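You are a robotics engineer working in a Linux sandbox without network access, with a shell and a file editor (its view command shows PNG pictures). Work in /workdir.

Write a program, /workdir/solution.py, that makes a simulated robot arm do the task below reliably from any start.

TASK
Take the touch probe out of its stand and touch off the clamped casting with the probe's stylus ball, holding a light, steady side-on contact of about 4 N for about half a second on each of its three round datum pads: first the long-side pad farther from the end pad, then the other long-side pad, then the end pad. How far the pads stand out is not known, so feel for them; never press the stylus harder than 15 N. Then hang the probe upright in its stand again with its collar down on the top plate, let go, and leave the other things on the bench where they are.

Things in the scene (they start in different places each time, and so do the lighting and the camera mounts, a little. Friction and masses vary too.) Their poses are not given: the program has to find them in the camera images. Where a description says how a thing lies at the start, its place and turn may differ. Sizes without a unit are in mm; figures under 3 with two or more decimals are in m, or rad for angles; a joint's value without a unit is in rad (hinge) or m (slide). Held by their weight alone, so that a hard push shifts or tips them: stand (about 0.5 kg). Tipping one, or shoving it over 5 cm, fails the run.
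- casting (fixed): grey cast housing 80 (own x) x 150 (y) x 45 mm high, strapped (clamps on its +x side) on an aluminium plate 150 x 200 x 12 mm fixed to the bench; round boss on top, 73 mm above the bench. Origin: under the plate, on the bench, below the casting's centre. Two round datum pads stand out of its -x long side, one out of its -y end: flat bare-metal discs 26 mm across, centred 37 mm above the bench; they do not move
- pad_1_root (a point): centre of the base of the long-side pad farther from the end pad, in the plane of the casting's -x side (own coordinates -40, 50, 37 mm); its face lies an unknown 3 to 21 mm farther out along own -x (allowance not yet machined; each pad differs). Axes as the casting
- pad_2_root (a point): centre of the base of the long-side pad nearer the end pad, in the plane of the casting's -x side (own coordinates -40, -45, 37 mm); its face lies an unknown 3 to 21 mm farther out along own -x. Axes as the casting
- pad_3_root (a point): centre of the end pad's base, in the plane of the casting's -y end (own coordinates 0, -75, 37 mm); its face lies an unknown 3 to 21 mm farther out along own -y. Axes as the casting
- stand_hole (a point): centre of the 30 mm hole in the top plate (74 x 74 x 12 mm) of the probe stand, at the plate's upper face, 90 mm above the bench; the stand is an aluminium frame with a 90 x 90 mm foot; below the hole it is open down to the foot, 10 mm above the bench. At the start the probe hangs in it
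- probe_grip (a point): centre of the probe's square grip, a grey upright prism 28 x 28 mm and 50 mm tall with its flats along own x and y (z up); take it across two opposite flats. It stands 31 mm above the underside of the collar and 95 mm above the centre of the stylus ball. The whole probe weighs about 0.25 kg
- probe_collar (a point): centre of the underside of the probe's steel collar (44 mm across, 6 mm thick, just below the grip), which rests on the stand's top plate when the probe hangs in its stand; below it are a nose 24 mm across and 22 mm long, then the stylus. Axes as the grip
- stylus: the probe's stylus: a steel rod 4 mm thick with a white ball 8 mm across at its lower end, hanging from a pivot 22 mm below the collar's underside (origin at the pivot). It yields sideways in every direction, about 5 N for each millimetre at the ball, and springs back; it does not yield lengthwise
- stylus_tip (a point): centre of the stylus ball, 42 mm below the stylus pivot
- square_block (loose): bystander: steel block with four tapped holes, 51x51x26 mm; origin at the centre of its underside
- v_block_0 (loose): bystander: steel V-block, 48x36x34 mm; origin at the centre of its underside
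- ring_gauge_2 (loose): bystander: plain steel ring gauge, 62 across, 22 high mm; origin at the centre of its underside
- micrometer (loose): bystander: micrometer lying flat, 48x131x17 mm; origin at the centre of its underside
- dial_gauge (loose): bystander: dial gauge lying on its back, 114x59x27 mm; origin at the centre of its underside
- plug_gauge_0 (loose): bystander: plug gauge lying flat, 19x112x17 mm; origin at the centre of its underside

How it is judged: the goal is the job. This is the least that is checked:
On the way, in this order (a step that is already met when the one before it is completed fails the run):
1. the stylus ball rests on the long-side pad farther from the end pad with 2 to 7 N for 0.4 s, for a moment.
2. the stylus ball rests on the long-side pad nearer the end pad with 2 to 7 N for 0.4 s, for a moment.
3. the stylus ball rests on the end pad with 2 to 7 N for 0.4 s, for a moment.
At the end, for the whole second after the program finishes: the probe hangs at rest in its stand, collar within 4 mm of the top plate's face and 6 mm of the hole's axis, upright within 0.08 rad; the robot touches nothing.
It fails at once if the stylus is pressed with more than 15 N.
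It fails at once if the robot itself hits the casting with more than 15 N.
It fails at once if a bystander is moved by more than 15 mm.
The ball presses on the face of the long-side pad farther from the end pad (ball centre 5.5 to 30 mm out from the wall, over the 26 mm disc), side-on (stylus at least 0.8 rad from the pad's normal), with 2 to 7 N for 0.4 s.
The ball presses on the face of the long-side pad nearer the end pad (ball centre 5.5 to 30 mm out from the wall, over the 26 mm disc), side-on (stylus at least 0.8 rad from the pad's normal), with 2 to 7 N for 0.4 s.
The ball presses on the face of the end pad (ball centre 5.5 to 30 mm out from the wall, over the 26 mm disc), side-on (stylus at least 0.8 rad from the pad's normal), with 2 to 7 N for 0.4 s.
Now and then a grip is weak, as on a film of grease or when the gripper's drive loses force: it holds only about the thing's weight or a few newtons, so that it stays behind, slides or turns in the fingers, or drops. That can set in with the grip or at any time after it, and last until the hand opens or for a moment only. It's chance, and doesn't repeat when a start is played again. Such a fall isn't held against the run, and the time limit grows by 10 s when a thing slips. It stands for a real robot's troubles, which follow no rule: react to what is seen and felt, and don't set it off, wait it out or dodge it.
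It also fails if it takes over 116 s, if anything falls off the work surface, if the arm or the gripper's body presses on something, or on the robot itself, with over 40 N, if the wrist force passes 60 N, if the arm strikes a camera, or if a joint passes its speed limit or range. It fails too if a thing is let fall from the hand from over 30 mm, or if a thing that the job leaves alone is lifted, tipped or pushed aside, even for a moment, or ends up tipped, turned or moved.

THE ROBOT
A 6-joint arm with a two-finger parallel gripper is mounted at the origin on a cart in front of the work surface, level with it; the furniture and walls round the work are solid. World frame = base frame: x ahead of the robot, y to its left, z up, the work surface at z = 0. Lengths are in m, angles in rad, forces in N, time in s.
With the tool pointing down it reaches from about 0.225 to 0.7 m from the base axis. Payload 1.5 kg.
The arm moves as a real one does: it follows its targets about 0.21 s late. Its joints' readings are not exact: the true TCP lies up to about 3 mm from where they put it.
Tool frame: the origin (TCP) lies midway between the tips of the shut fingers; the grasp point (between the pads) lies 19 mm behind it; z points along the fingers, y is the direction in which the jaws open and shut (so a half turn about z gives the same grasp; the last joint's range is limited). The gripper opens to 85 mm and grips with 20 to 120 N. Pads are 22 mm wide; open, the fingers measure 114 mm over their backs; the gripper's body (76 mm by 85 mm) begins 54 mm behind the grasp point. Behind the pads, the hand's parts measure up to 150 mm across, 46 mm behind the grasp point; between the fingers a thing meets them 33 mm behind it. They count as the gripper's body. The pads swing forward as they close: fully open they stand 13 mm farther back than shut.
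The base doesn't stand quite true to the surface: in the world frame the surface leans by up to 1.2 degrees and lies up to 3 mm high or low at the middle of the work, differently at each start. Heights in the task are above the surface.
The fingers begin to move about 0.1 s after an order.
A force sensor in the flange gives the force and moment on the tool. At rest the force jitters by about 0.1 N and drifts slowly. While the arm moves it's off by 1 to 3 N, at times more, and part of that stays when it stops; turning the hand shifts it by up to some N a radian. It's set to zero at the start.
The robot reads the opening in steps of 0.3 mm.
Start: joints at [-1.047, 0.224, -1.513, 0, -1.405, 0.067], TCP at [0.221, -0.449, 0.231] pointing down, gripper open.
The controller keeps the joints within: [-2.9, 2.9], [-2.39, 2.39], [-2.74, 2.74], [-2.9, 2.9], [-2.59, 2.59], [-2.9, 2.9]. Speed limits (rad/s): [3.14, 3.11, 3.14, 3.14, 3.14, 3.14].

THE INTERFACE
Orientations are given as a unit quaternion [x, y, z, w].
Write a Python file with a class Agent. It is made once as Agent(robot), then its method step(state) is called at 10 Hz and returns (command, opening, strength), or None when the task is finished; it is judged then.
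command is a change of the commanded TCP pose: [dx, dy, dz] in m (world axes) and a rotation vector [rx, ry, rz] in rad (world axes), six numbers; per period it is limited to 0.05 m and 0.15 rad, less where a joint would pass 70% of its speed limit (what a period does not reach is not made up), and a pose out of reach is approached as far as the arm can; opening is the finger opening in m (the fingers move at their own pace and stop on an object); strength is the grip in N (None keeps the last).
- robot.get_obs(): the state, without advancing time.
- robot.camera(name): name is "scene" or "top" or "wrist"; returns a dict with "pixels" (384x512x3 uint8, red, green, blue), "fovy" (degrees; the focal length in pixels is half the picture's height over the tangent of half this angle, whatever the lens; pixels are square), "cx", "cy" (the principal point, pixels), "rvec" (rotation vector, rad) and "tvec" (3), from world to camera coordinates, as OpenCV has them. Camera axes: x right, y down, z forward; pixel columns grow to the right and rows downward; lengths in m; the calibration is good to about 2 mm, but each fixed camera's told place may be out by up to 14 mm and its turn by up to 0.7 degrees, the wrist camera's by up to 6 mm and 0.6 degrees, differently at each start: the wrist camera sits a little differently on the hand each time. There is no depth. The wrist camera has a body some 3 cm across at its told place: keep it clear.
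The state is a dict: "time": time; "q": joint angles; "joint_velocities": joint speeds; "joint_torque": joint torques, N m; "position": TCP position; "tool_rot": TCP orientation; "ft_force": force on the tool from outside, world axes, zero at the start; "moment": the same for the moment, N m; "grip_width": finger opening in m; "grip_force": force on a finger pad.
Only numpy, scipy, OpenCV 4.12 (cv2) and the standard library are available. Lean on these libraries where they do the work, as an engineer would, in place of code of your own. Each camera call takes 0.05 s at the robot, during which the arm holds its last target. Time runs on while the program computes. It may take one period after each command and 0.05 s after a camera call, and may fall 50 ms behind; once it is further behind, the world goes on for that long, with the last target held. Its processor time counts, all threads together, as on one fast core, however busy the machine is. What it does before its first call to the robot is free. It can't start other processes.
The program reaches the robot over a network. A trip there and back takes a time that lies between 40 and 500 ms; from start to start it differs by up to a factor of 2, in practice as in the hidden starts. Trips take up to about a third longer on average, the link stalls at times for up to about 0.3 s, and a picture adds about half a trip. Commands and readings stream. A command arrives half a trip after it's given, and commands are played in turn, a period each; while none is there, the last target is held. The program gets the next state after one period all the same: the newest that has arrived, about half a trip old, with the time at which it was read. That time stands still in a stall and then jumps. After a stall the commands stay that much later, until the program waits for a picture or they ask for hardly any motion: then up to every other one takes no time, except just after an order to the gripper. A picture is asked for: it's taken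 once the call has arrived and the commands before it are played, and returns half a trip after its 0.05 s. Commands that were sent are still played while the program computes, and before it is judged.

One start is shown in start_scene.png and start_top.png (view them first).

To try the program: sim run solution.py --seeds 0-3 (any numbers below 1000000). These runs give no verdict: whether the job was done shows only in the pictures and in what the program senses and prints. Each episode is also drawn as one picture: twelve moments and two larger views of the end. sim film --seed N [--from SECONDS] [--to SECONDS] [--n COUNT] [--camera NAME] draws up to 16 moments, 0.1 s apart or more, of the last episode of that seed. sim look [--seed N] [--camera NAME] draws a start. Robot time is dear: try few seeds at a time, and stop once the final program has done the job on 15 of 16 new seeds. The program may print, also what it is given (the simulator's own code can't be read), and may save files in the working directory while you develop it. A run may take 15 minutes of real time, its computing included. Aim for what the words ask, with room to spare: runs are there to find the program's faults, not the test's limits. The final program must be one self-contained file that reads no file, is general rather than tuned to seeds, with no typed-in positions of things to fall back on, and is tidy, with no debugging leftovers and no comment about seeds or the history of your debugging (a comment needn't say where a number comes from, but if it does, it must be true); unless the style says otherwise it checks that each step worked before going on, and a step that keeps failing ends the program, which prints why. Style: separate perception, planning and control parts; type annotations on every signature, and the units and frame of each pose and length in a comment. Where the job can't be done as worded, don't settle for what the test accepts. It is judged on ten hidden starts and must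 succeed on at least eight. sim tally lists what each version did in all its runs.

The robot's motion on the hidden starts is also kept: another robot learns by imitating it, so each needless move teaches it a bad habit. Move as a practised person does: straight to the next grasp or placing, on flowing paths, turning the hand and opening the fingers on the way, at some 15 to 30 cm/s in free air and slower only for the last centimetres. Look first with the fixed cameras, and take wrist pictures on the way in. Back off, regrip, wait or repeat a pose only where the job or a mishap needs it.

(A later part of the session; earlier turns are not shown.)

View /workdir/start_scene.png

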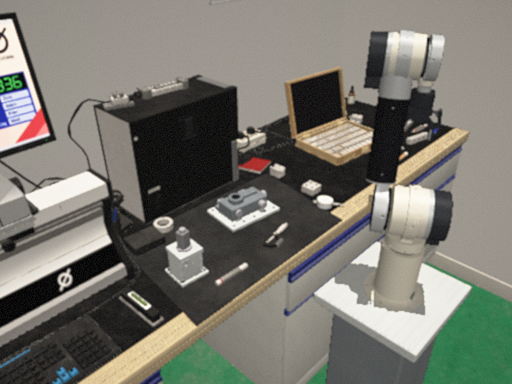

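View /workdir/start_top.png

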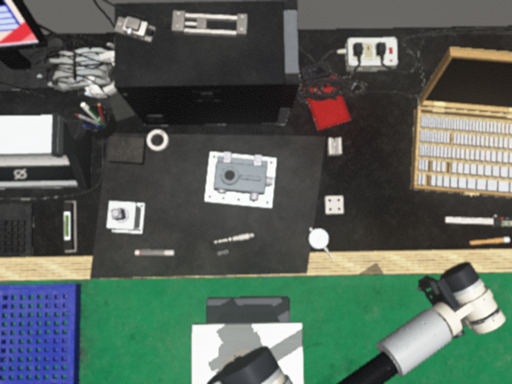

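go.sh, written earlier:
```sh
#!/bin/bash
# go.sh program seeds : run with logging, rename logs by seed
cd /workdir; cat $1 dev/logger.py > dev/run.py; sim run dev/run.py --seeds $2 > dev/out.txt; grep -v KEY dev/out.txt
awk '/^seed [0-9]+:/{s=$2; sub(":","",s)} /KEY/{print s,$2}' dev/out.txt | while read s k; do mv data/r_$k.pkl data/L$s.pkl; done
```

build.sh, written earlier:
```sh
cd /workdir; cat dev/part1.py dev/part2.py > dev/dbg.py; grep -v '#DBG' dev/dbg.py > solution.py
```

```bash
cd /workdir && wc -l dev/part1.py dev/part2.py solution.py && cat dev/part1.py
```

```bash
cd /workdir && cat dev/part2.py | head -420
```

```bash
cd /workdir && cat dev/part2.py | tail -n +421; cat dev/build.sh dev/go.sh dev/drop.py
```

```text
   647 dev/part1.py
   684 dev/part2.py
  1324 solution.py
  2655 total
"""Touch off the three datum pads of a clamped casting with a hand-held probe.

Units are m, rad, N and s throughout.  A pose is a 4x4 matrix that takes a thing's own
coordinates into a named parent frame; a twist is (x, y, z, rx, ry, rz) in a pose's own axes.

Frames
  world    the robot's base frame, z up
  tool     origin at the TCP, z along the fingers, y along the jaws' travel
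  camera   x right, y down, z forward
  casting  origin on the bench below the casting's centre
  stand    origin at the centre of the hole, in the top plate's upper face
  probe    origin at the centre of the collar's underside, z towards the grip
"""
from __future__ import annotations

from dataclasses import dataclass
from functools import lru_cache
from itertools import product
from typing import Any, Callable, Generator, Sequence

import cv2
import numpy as np
from scipy import ndimage
from scipy.optimize import least_squares
from scipy.spatial import ConvexHull
from scipy.spatial.transform import Rotation

Array = np.ndarray


# ======================================================================================
# Geometry
# ======================================================================================

def pose(position: Sequence[float] = (0, 0, 0), rotvec: Sequence[float] = (0, 0, 0)) -> Array:
    """Pose from a position (m) and a rotation vector (rad), both in the parent frame."""
    out = np.eye(4)
    out[:3, :3] = cv2.Rodrigues(np.array(rotvec, float))[0]
    out[:3, 3] = position
    return out


def apply(frame: Array, points: Sequence[float] | Array) -> Array:
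    """Points (m) taken from a pose's own coordinates into its parent frame."""
    return np.asarray(points) @ frame[:3, :3].T + frame[:3, 3]


def moved(frame: Array, offset: Array) -> Array:
    """The pose shifted by an offset (m, parent frame)."""
    return pose(offset) @ frame


def rotvec_of(matrix: Array) -> Array:
    """Rotation vector (rad) of a pose or a rotation matrix."""
    return Rotation.from_matrix(matrix[:3, :3]).as_rotvec()


def twist_between(start: Array, end: Array) -> Array:
    """Twist (m, rad; axes of start) that leads from one pose to another."""
    step = np.linalg.inv(start) @ end
    return np.r_[step[:3, 3], rotvec_of(step)]


def yaw_of(frame: Array) -> float:
    """Heading (rad) of a pose's x axis about its parent's z axis."""
    return float(np.arctan2(frame[1, 0], frame[0, 0]))


def upright(position: Array, yaw: float) -> Array:
    """Upright pose at a position (m, parent frame) with a heading (rad)."""
    return pose(position, UP * yaw)


def wrap(angle: float, period: float = 2 * np.pi) -> float:
    """The angle (rad) brought within half a period of zero."""
    return (angle + period / 2) % period - period / 2


UP = np.array([0.0, 0.0, 1.0])
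FLIP = pose(rotvec=(np.pi, 0, 0))       # a downward tool in an upright frame

# Told pose of the wrist camera (m, rad; tool frame).
MOUNT = pose((0.07088, 0.00131, -0.14172), (-0.2214, -0.2210, 1.5598))
FULL_OPENING = 0.085                    # m
GRASP_DEPTH = 0.019                     # m, from the TCP back to the middle of the finger pads
FLANGE = np.array([0.0, 0.0, -0.175])   # m, tool frame: the point the moment is read about

STAND_HEIGHT = 0.090                    # m, top plate above the bench
GRIP_WIDTH = 0.028                      # m, across the probe's flats
BALL = np.array([0.0, 0.0, -0.064])     # m, probe frame
BALL_RADIUS = 0.004                     # m
PAD_HIGHEST = 0.021                     # m, farthest a pad's face lies out from its wall

# The probe at rest on its collar's rim and one end of its grip (m, rad; frame on the bench below).
LYING = pose((-0.018, 0, 0.0227), (0, np.pi / 2 + 0.167, 0))

# Pad frames (m, rad; casting frame) in touching order: origin at the root, z out of the wall.
PADS = (pose((-0.040, 0.050, 0.037), (0, -np.pi / 2, 0)),
        pose((-0.040, -0.045, 0.037), (0, -np.pi / 2, 0)),
        pose((0.0, -0.075, 0.037), (np.pi / 2, 0, 0)))


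class Failure(Exception):
    """The job cannot be finished; the message says why."""


class Mishap(Exception):
    """Something went wrong that another try may put right; the message says what."""


# ======================================================================================
# Perception: outline models of the things, fitted to the edges in the pictures
# ======================================================================================

BLACK, BENCH, GREY, METAL = range(4)    # surface tones, darkest first


class Solid:
    """Convex hull of points (m, a body's frame).  One that is not traced only hides others."""

    def __init__(self, points: Array, tone: int, traced: bool = True) -> None:
        hull = ConvexHull(points)
        planes, plane_of = np.unique(hull.equations.round(7) + 0.0, axis=0, return_inverse=True)
        self.normals, self.offsets = planes[:, :3], -planes[:, 3]
        face, corner = np.nonzero(plane_of[hull.neighbors] > plane_of[:, None])
        self.faces = np.c_[plane_of[face], plane_of[hull.neighbors[face, corner]]]
        self.starts = points[hull.simplices[face, corner - 1]]
        self.spans = points[hull.simplices[face, corner - 2]] - self.starts
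        self.centre = points.mean(0)
        self.tone, self.traced = tone, traced

    def outline(self, eye: Array, spacing: float) -> tuple[Array, Array]:
        """Silhouette points and tangents as seen from eye (m, body frame), spacing rad apart."""
        front = self.normals @ eye > self.offsets
        rim = front[self.faces[:, 0]] != front[self.faces[:, 1]]
        starts, spans = self.starts[rim], self.spans[rim]
        sight = starts + spans / 2 - eye
        angles = np.linalg.norm(np.cross(sight, spans), axis=1) / np.sum(sight ** 2, axis=1)
        ends = np.cumsum(angles)
        marks = np.arange(spacing / 2, angles.sum(), spacing)
        edge = np.minimum(np.searchsorted(ends, marks), len(ends) - 1)
        along = 1 - (ends[edge] - marks) / angles[edge]
        return starts[edge] + along[:, None] * spans[edge], spans[edge]

    def entry(self, eye: Array, rays: Array) -> Array:
        """Multiple of each ray from eye (m, body frame) at which it enters; inf if it misses."""
        rate = self.normals @ rays.T + 1e-12
        hit = (self.offsets - self.normals @ eye)[:, None] / rate
        enter = np.where(rate < 0, hit, -np.inf).max(0)
        leave = np.where(rate > 0, hit, np.inf).min(0)
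        return np.where((enter < leave) & (leave > 0), enter, np.inf)


def box(size_x: float, size_y: float, z0: float, z1: float, x: float = 0.0, y: float = 0.0) -> Array:
    """Corners (m) of a box from height z0 to z1, centred on (x, y)."""
    return np.array([(x + i * size_x / 2, y + j * size_y / 2, z)
                     for z in (z0, z1) for i, j in ((1, 1), (-1, 1), (-1, -1), (1, -1))])


def cylinder(diameter: float, z0: float, z1: float, x: float = 0.0, y: float = 0.0) -> Array:
    """Corners (m) of a prism that stands for a cylinder from height z0 to z1 about (x, y)."""
    return np.array([(x + diameter / 2 * np.cos(a), y + diameter / 2 * np.sin(a), z)
                     for z in (z0, z1) for a in np.arange(16) * np.pi / 8])


def rounded(core: Array, radius: float) -> Array:
    """Points (m) about a core whose hull is the core grown by a radius (m) all round."""
    ways = np.array([w for w in np.ndindex(3, 3, 3) if w != (1, 1, 1)]) - 1.0
    ways /= np.linalg.norm(ways, axis=1)[:, None]
    return (core.reshape(-1, 1, 3) + radius * ways).reshape(-1, 3)


@lru_cache(maxsize=None)
def hand_solids(opening: float) -> list[Solid]:
    """Fingers (m, tool frame) at an opening (m); their grey flanks are traced when wide open."""
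    tip = -0.0141 * (opening / FULL_OPENING) ** 2.5
    wide = opening > FULL_OPENING - 0.001
    solids = []
    for side in (1, -1):
        face = side * opening / 2
        solids += [
            Solid(box(0.0002, 0.005, tip - 0.036, tip, 0.011, face + side * 0.0046), GREY, wide),
            Solid(box(0.0218, 0.016, tip - 0.038, tip, 0, face + side * 0.008), BLACK, False),
            Solid(box(0.036, 0.050, -0.09, tip - 0.040, 0, face + side * 0.027), BLACK, False)]
    return solids


# Sizes in m, each in its thing's own frame.
MODELS = {
    "casting": [
        Solid(box(0.150, 0.200, 0.0, 0.0118), METAL, False),    # plate: sides too often in shade
        Solid(box(0.150, 0.200, 0.0118, 0.012), METAL),                         # its face
        *(Solid(cylinder(0.008, 0.012, 0.0122, -0.060, y), BLACK)               # tapped holes
          for y in (-0.085, -0.045, 0.0, 0.045, 0.085)),
        Solid(box(0.080, 0.150, 0.012, 0.057), GREY, False),                    # housing
        Solid(cylinder(0.052, 0.057, 0.073, 0, 0.030), GREY, False),            # boss
        Solid(cylinder(0.0304, 0.0739, 0.074, 0, 0.030), BLACK),          # bore
        Solid(box(0.036, 0.024, 0.012, 0.075, 0.052, 0.047), METAL, False),     # clamps
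        Solid(box(0.036, 0.024, 0.012, 0.075, 0.052, -0.047), METAL, False)],
    "stand": [
        Solid(box(0.090, 0.090, -0.090, -0.080), METAL),                        # foot
        Solid(box(0.070, 0.070, -0.080, -0.012), METAL, False),                 # frame
        Solid(box(0.074, 0.074, -0.012, 0.0), METAL)],                          # top plate
    "probe": [
        Solid(rounded(BALL, 0.0042), METAL),                                    # ball
        Solid(cylinder(0.004, -0.061, -0.022), METAL),                          # stylus
        Solid(cylinder(0.024, -0.0205, 0.0), GREY),                             # nose
        Solid(cylinder(0.044, 0.0, 0.006), METAL),                              # collar
        Solid(rounded(box(0.022, 0.022, 0.009, 0.053), 0.003), GREY),           # grip
        Solid(cylinder(0.0178, 0.056, 0.0638), GREY),                           # cap
        Solid(cylinder(0.0180, 0.0638, 0.064), METAL)],                         # its face
}

Bodies = dict[str, tuple[Array, list[Solid]]]   # name -> pose (camera frame) and solids


class View:
    """A picture with its told calibration and its brightness gradient."""

    def __init__(self, picture: dict[str, Any]) -> None:
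        self.pixels = picture["pixels"]
        self.focal = self.pixels.shape[0] / 2 / np.tan(np.radians(picture["fovy"]) / 2)  # px
        self.centre = np.array([picture["cx"], picture["cy"]])                           # px
        self.camera = np.linalg.inv(pose(picture["tvec"], picture["rvec"]))  # m, world frame
        self.tool = self.camera @ np.linalg.inv(MOUNT)   # m, world frame; wrist pictures only
        grey = cv2.cvtColor(self.pixels, cv2.COLOR_RGB2GRAY).astype(np.float32)
        shade = cv2.GaussianBlur(np.sqrt(grey), (0, 0), 0.7)
        self.gradient = [cv2.Sobel(shade, cv2.CV_32F, dx, 1 - dx, scale=1 / 8) for dx in (1, 0)]

    def project(self, points: Array) -> Array:
        """Pixel coordinates of points (m, camera frame)."""
        return self.focal * points[..., :2] / points[..., 2:] + self.centre

    def slope(self, pixels: Array, normals: Array) -> Array:
        """Rise in brightness along each of n normals at n x m pixels, less any rise across."""
        gx, gy = (cv2.remap(g, pixels.astype(np.float32), None, cv2.INTER_LINEAR)
                  for g in self.gradient)
        nx, ny = normals[:, :1].astype(np.float32), normals[:, 1:].astype(np.float32)
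        return gx * nx + gy * ny - 0.5 * np.abs(gx * ny - gy * nx)

    def overhead(self, image: Array, height: float) -> Array:
        """The image resampled onto the level plane at height (m): MAP cells, rows along y."""
        cells = np.linalg.inv(self.camera)[:3] @ np.array(
            [[MAP_CELL, 0, MAP_CORNER[0]], [0, MAP_CELL, MAP_CORNER[1]], [0, 0, height], [0, 0, 1]])
        lens = np.array([[self.focal, 0, self.centre[0]], [0, self.focal, self.centre[1]], [0, 0, 1]])
        return cv2.warpPerspective(image, lens @ cells, MAP_SIZE,
                                   flags=cv2.INTER_LINEAR | cv2.WARP_INVERSE_MAP)


@dataclass
class Trace:
    """Points at which the models' outlines should show as edges."""
    body: Array      # name of each point's body
    points: Array    # m, body frame
    seen: Array      # m, camera frame
    pixels: Array    # px
    normals: Array   # unit vectors in the picture, towards the brighter side

    def __getitem__(self, keep: Array) -> Trace:
        return Trace(*(column[keep] for column in vars(self).values()))


def first_hits(bodies: Bodies, rays: Array) -> tuple[Array, Array]:
    """Multiple of each ray (m, camera frame) at which it meets a solid, and the tone met."""
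    depth, tone = np.full(len(rays), np.inf), np.full(len(rays), BENCH)
    for frame, solids in bodies.values():
        eye, local = -frame[:3, 3] @ frame[:3, :3], rays @ frame[:3, :3]
        for solid in solids:
            entry = solid.entry(eye, local)
            tone = np.where(entry < depth, solid.tone, tone)
            depth = np.minimum(depth, entry)
    return depth, tone


def trace(view: View, bodies: Bodies, names: Sequence[str], spacing: float = 4.0) -> Trace:
    """Unhidden outline points, spacing px apart, at which the named bodies change the tone."""
    rows = []
    for name in names:
        frame, solids = bodies[name]
        eye = -frame[:3, 3] @ frame[:3, :3]
        for solid in (s for s in solids if s.traced):
            points, tangents = solid.outline(eye, spacing / view.focal)
            seen = apply(frame, points)
            plane = np.cross(seen, tangents @ frame[:3, :3].T)
            inward = plane[:, :2] * np.sign(plane @ apply(frame, solid.centre))[:, None]
            inward /= np.linalg.norm(inward, axis=1)[:, None]
            rows.append((np.full(len(seen), name), points, seen, inward, np.full(len(seen), solid.tone)))
    body, points, seen, inward, tone = (np.concatenate(column) for column in zip(*rows))
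    just_outside = seen - np.c_[inward, np.zeros(len(seen))] * seen[:, 2:] * 1.5 / view.focal
    depth, behind = first_hits(bodies, just_outside)
    pixels = view.project(seen)
    keep = (depth > 0.985) & (behind != tone) & (seen[:, 2] > 0.02)
    keep &= np.all((pixels > 3) & (pixels < np.array(view.pixels.shape[1::-1]) - 4), axis=1)
    return Trace(body, points, seen, pixels, inward * np.sign(tone - behind)[:, None])[keep]


FAINT_EDGE, CLEAR_EDGE = 0.12, 0.6      # slopes of the root of the grey level, per px


def find_edges(view: View, pixels: Array, normals: Array, reach: float) -> tuple[Array, Array]:
    """Offset (px) along each normal to the likeliest edge within reach (px), and if there is one."""
    offsets = np.arange(-reach - 0.5, reach + 0.75, 0.5)
    slopes = view.slope(pixels[:, None] + offsets[:, None] * normals[:, None], normals)
    inner = slopes[:, 1:-1]
    peaks = (inner >= slopes[:, :-2]) & (inner > slopes[:, 2:]) & (inner > FAINT_EDGE)
    merit = peaks * np.minimum(inner, CLEAR_EDGE) * (1 - 0.5 * np.abs(offsets[1:-1]) / reach)
< truncated lines 311-381 >
    centre, yaw = find_slab(rest, (0.092, 0.092), np.arange(0, np.pi / 2, 0.13))
    stand = polish("stand", [pose((*centre, STAND_HEIGHT), UP * (yaw + turn))
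                             for turn in np.arange(-0.2, 0.21, 0.04)], 3.5)
    return casting, stand


class Tracker:
    """Joint Kalman estimate, from wrist pictures, of the camera's mounting and the things' poses.

    "mount" is the true camera in the told camera frame.  The things are in the world frame,
    but for the probe while it is held, which is then in the tool frame (all m, rad).
    """

    NAMES = ("mount", "casting", "stand", "probe")
    EDGE_NOISE = 1.2                    # px; generous, as neighbouring points err together

    def __init__(self) -> None:
        self.poses = {name: np.eye(4) for name in self.NAMES}
        self.blocks = {name: slice(6 * k, 6 * k + 6) for k, name in enumerate(self.NAMES)}
        self.covariance = np.eye(6 * len(self.NAMES))
        self.held = False
        self.reset("mount", np.eye(4), (0.004,) * 3 + (0.006, 0.006, 0.01))

    def __getitem__(self, name: str) -> Array:
        return self.poses[name]

    def reset(self, name: str, frame: Array, sigma: Sequence[float]) -> None:
        """Start a pose afresh; sigma is its standard deviation as a twist."""
        block = self.blocks[name]
        self.poses[name] = frame
        self.covariance[block, :] = self.covariance[:, block] = 0
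        self.loosen(name, sigma)

    def loosen(self, name: str, sigma: Sequence[float]) -> None:
        """Allow for a pose having changed by about the twist sigma."""
        self.covariance[self.blocks[name], self.blocks[name]] += np.diag(np.square(sigma))

    def snapshot(self) -> tuple[dict[str, Array], Array]:
        return dict(self.poses), self.covariance.copy()

    def restore(self, snapshot: tuple[dict[str, Array], Array]) -> None:
        self.poses, self.covariance = dict(snapshot[0]), snapshot[1].copy()

    def bodies(self, view: View, names: Sequence[str], opening: float) -> Bodies:
        """The named things and the hand at an opening (m), posed in the camera frame."""
        world = np.linalg.inv(view.camera @ self["mount"])
        tool = world @ view.tool
        bodies = {name: ((tool if name == "probe" and self.held else world) @ self[name], MODELS[name])
                  for name in names}
        return bodies | {"hand": (tool, hand_solids(opening))}

    def fit(self, view: View, present: Sequence[str], searches: dict[str, float],
            opening: float) -> dict[str, float]:
        """Fit the bodies in searches, looking that far (px) for each, among the present things.

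        Returns the share of each one's outline that ends up lying on an edge.
        """
        prior, information = dict(self.poses), np.linalg.inv(self.covariance)
        for stage, reach in enumerate((4.0, 4.0, 3.0, 2.0, 1.5)):
            bodies = self.bodies(view, present, opening)
            outline = trace(view, bodies, list(searches))
            if len(outline.pixels) == 0:
                return dict.fromkeys(searches, 0.0)
            shifts = np.zeros_like(outline.pixels)
            for name, search in searches.items():
                if stage == 0 and search:
                    own = outline.body == name
                    sparse = outline[np.flatnonzero(own)[::max(1, own.sum() // 60)]]
                    shifts[own] = best_shift(view, sparse, search)[0]
            offsets, found = find_edges(view, outline.pixels + shifts, outline.normals, reach)
            weights = found / (1 + (3 * offsets / reach) ** 2) / self.EDGE_NOISE ** 2
            errors = offsets + np.sum(shifts * outline.normals, axis=1)
            jacobian = self._jacobian(view, bodies, outline)
            drift = np.concatenate([twist_between(prior[n], self[n]) for n in self.NAMES])
            normal = information + jacobian.T @ (weights[:, None] * jacobian)
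            step = np.linalg.solve(normal, jacobian.T @ (weights * errors) - information @ drift)
            for name, block in self.blocks.items():
                self.poses[name] = self[name] @ pose(step[block][:3], step[block][3:])
        self.covariance = np.linalg.inv(normal)
        return {name: float(found[outline.body == name].sum() / max(np.sum(outline.body == name), 40))
                for name in searches}

    def _jacobian(self, view: View, bodies: Bodies, outline: Trace) -> Array:
        """Motion (px) of each outline point along its normal per unit twist of each pose."""
        seen, normals = outline.seen, outline.normals
        pull = np.c_[normals, -np.sum(normals * seen[:, :2], axis=1) / seen[:, 2]]
        pull *= view.focal / seen[:, 2:]
        jacobian = np.zeros((len(seen), len(self.covariance)))
        jacobian[:, self.blocks["mount"]] = -np.c_[pull, np.cross(seen, pull)]
        for name in bodies.keys() & self.blocks.keys():
            own = outline.body == name
            local = pull[own] @ bodies[name][0][:3, :3]
            jacobian[own, self.blocks[name]] = np.c_[local, np.cross(outline.points[own], local)]
        return jacobian

    def choose(self, view: View, present: Sequence[str], name: str, guesses: list[Array],
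               opening: float, reach: float, follow: bool = False) -> None:
        """Give a thing the guessed pose that fits the edges best when shifted by up to reach (px).

        With follow, the pose is moved by that shift.
        """
        best = (-1.0, guesses[0])
        for guess in guesses:
            self.poses[name] = guess
            bodies = self.bodies(view, present, opening)
            shift, score = best_shift(view, trace(view, bodies, [name], 6.0), reach)
            if score > best[0]:
                seen = bodies[name][0]
                offset = shift @ seen[:2, :3] * seen[2, 3] / view.focal     # m, the thing's frame
                best = (score, guess @ pose(offset) if follow else guess)
        self.poses[name] = best[1]


class Sight(Tracker):
    """What the job needs to know from each wrist picture."""

    SEEN = 0.6                          # least share of an outline that must lie on edges
    ROUGH = {"casting": (0.02, 0.02, 0.005, 0.012, 0.012, 0.06),    # twists: poses from above
             "stand": (0.02, 0.02, 0.005, 0.006, 0.006, 0.06)}
    WANDER = (0.001, 0.001, 0.0004, 0.002, 0.002, 0.004)    # twist: the arm's error between views

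    def __init__(self, top: View) -> None:
        super().__init__()
        self.top = top
        self.top_error = np.zeros(2)    # m, world xy: the top camera's places less the true ones
        self.unplaced = {"casting", "stand"}
        self.surveyed = dict(zip(("casting", "stand"), survey(top)))    # m, world frame
        for name, frame in self.surveyed.items():
            self.reset(name, frame, self.ROUGH[name])

    def refine(self, view: View, name: str, opening: float, doubt: float = 1.0) -> bool:
        """Refine a thing's pose, doubt times WANDER off, if it shows where it is expected."""
        before = self.snapshot()
        self.loosen(name, doubt * np.array(self.WANDER))
        present = [name, "probe"] if self.held else [name]
        if self.fit(view, present, {name: 6.0 * doubt}, opening)[name] > self.SEEN:
            return True
        self.restore(before)
        return False

    def place(self, view: View, name: str, opening: float) -> None:
        """Find the casting or the stand near where it was last seen; opening (m) is the hand's."""
        if name not in self.unplaced and self.refine(view, name, opening):
            return
        present = [name, "probe"] if self.held else [name]
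        hand = {"hand": 30.0} if opening > FULL_OPENING - 0.001 else {}
        before = self.snapshot()
        for knocked in (False, True):
            self.reset(name, self[name], self.ROUGH[name])
            if knocked:
                turns = [self[name] @ pose(rotvec=UP * turn) for turn in np.arange(-0.8, 0.8, 0.08)]
                self.choose(view, present, name, turns, opening, 70.0, follow=True)
            if min(self.fit(view, present, {name: 55.0} | hand, opening).values()) > self.SEEN:
                break
            self.restore(before)
        else:
            raise Mishap(f"the wrist camera cannot make out the {name}")
        if name in self.unplaced:
            self.top_error = (self.surveyed[name] - self[name])[:2, 3]
            self.unplaced.discard(name)
            for other in self.unplaced:
                self.poses[other] = moved(self[other], -np.r_[self.top_error, 0])

    def probe_hangs(self, view: View, opening: float) -> bool:
        """Find the stand, and the probe in it; opening (m) is the hand's."""
        self.place(view, "stand", opening)
        stand, present = self["stand"], ["stand", "probe"]
        self.reset("probe", stand, (0.002, 0.002, 0.0005, 0.005, 0.005, 0.1))
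        turns = [stand @ pose(rotvec=UP * turn) for turn in np.arange(0, np.pi / 2, 0.1)]
        self.choose(view, present, "probe", turns, opening, 4.5)
        share = self.fit(view, present, {"probe": 4.5}, opening)["probe"]
        offset = apply(np.linalg.inv(self["stand"]), self["probe"][:3, 3])
        return share > self.SEEN and np.linalg.norm(offset) < 0.005

    def take_hold(self, view: View, beside: str, opening: float) -> None:
        """The jaws have shut on the probe, to an opening (m), and squared it up between them."""
        held = np.linalg.inv(view.tool) @ self["probe"]
        axis = held[:3, 2] * [1, 0, 1] / np.hypot(held[0, 2], held[2, 2])
        held[:3, :3] = np.c_[np.cross([0, -1, 0], axis), [0, -1, 0], axis]
        held[1, 3] = 0
        self.held = True
        self.reset("probe", held, (0.001, 0.0003, 0.002, 0.004, 0.01, 0.004))
        self.probe_shift(view, beside, opening)

    def note_seat(self, view: View, opening: float) -> None:
        """The held probe still rests in the stand, which tells the top plate's height closely."""
        self.place(view, "stand", opening)
        stand = self["stand"].copy()
        stand[2, 3] = (view.tool @ self["probe"])[2, 3]
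        self.reset("stand", stand, (0.0005, 0.0005, 0.0001, 0.004, 0.004, 0.01))

    def probe_shift(self, view: View, beside: str, opening: float) -> float:
        """Find the held probe, with a thing behind it; how far (m) its ball has moved in the hand.

        Infinite if the probe cannot be made out.
        """
        was, present, before = self["probe"], [beside, "probe"], self.snapshot()
        self.loosen("probe", (0.0004, 0, 0.0004, 0.001, 0.005, 0))
        share = self.fit(view, present, {"probe": 0.0}, opening)["probe"]
        if share < 0.7:
            unmoved = self.snapshot()
            self.restore(before)
            self.reset("probe", was, (0.004, 0.0003, 0.004, 0.004, 0.06, 0.004))
            slips = [pose(UP * (slide - GRASP_DEPTH), (0, tilt, 0)) @ pose(UP * GRASP_DEPTH) @ was
                     for slide in np.arange(-0.004, 0.034, 0.004) for tilt in np.arange(-0.4, 0.41, 0.1)]
            self.choose(view, present, "probe", slips, opening, 6.0)
            slipped = self.fit(view, present, {"probe": 6.0}, opening)["probe"]
            if slipped < share + 0.1:
                self.restore(unmoved)
            share = max(share, slipped)
        print('share',round(share,2),end=' ')  #DBG
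        if share < 0.5:
            self.restore(before)
            return np.inf
        return float(np.linalg.norm(apply(self["probe"], BALL) - apply(was, BALL)))

    def bench_height(self) -> float:
        """Height (m, world frame) of the bench between the casting and the stand."""
        return (self["casting"][2, 3] + self["stand"][2, 3] - STAND_HEIGHT) / 2

    def corrected_map(self, image: Array, height: float) -> Array:
        """A top-camera image as a map at a height (m), rid of that camera's error."""
        return ndimage.shift(self.top.overhead(image, height), -self.top_error[::-1] / MAP_CELL, order=1)

    def small_things(self) -> Array:
        """Map that is true where the bystanders lay at the start."""
        known = footprint(self["casting"], 0.18, 0.23) | footprint(self["stand"], 0.14, 0.14)
        return (self.corrected_map(metal_in(self.top), 0.02) > 0.5) & ~known

    def changes(self, top: View) -> list[Array]:
        """The three places (m, world frame) where the top view differs most from the first one."""
        before, now = (np.sqrt(v.pixels.mean(2, dtype=np.float32)) for v in (self.top, top))
        change = cv2.GaussianBlur(now - before * np.median(now / (before + 1e-3)), (0, 0), 1.0)
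        change = self.corrected_map(np.clip(np.abs(change) - 0.5, 0, 2), 0.02)
        for stand in (self["stand"], moved(self.surveyed["stand"], -np.r_[self.top_error, 0])):
            change[footprint(stand, 0.125, 0.125)] = 0
        change[MAP_X < 0.29] = 0        # off the bench
        places = []
        for _ in range(3):
            cell = cv2.minMaxLoc(cv2.GaussianBlur(change, (0, 0), 0.02 / MAP_CELL))[3]
            place = MAP_CORNER + MAP_CELL * np.array(cell)
            places.append(np.r_[place, self.bench_height()])
            change[np.hypot(MAP_X - place[0], MAP_Y - place[1]) < 0.06] = 0
        return places

    def find_fallen(self, view: View, near: Array, opening: float) -> bool:
        """Look for the probe lying near a place on the bench (m, world frame)."""
        present, loose = ["casting", "stand", "probe"], (0.008,) * 3 + (0.15,) * 3
        headings = [upright(near, yaw) @ LYING for yaw in np.arange(0, 2 * np.pi, 0.11)]
        self.choose(view, present, "probe", headings, opening, 33.0, follow=True)
        flat, eye = self["probe"], view.camera[:3, 3]
        sight_line = (eye - flat[:3, 3]) / (eye - flat[:3, 3])[2]
        propped = [moved(flat, sight_line * rise) @ pose(rotvec=(swing, pitch, 0)) @ pose(rotvec=UP * roll)
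                   for rise in (0.0, 0.015, 0.035, 0.06) for pitch in (-0.6, -0.3, 0.0, 0.3)
                   for swing in (-0.08, 0.0, 0.08) for roll in (0.0, np.pi / 6, -np.pi / 6)]
        for guesses, least in (([flat], 0.8), (propped, self.SEEN)):
            self.choose(view, present, "probe", guesses, opening, 9.0, follow=True)
            for _ in range(2):
                self.reset("probe", self["probe"], loose)
                share = self.fit(view, present, {"probe": 0.0}, opening)["probe"]
            print('fallen',share,(self['probe'][:3,3]*1e3).round(1),self['probe'][2,:3].round(2))  #DBG
            if share > least:
                return True
        return False

    def follow_fallen(self, view: View, opening: float) -> bool:
        """Refine the pose of the lying probe from a nearer picture; whether it shows there."""
        self.loosen("probe", (0.0015,) * 3 + (0.01,) * 3)
        present = ["casting", "stand", "probe"]
        return self.fit(view, present, {"probe": 20.0}, opening)["probe"] > 0.5
```

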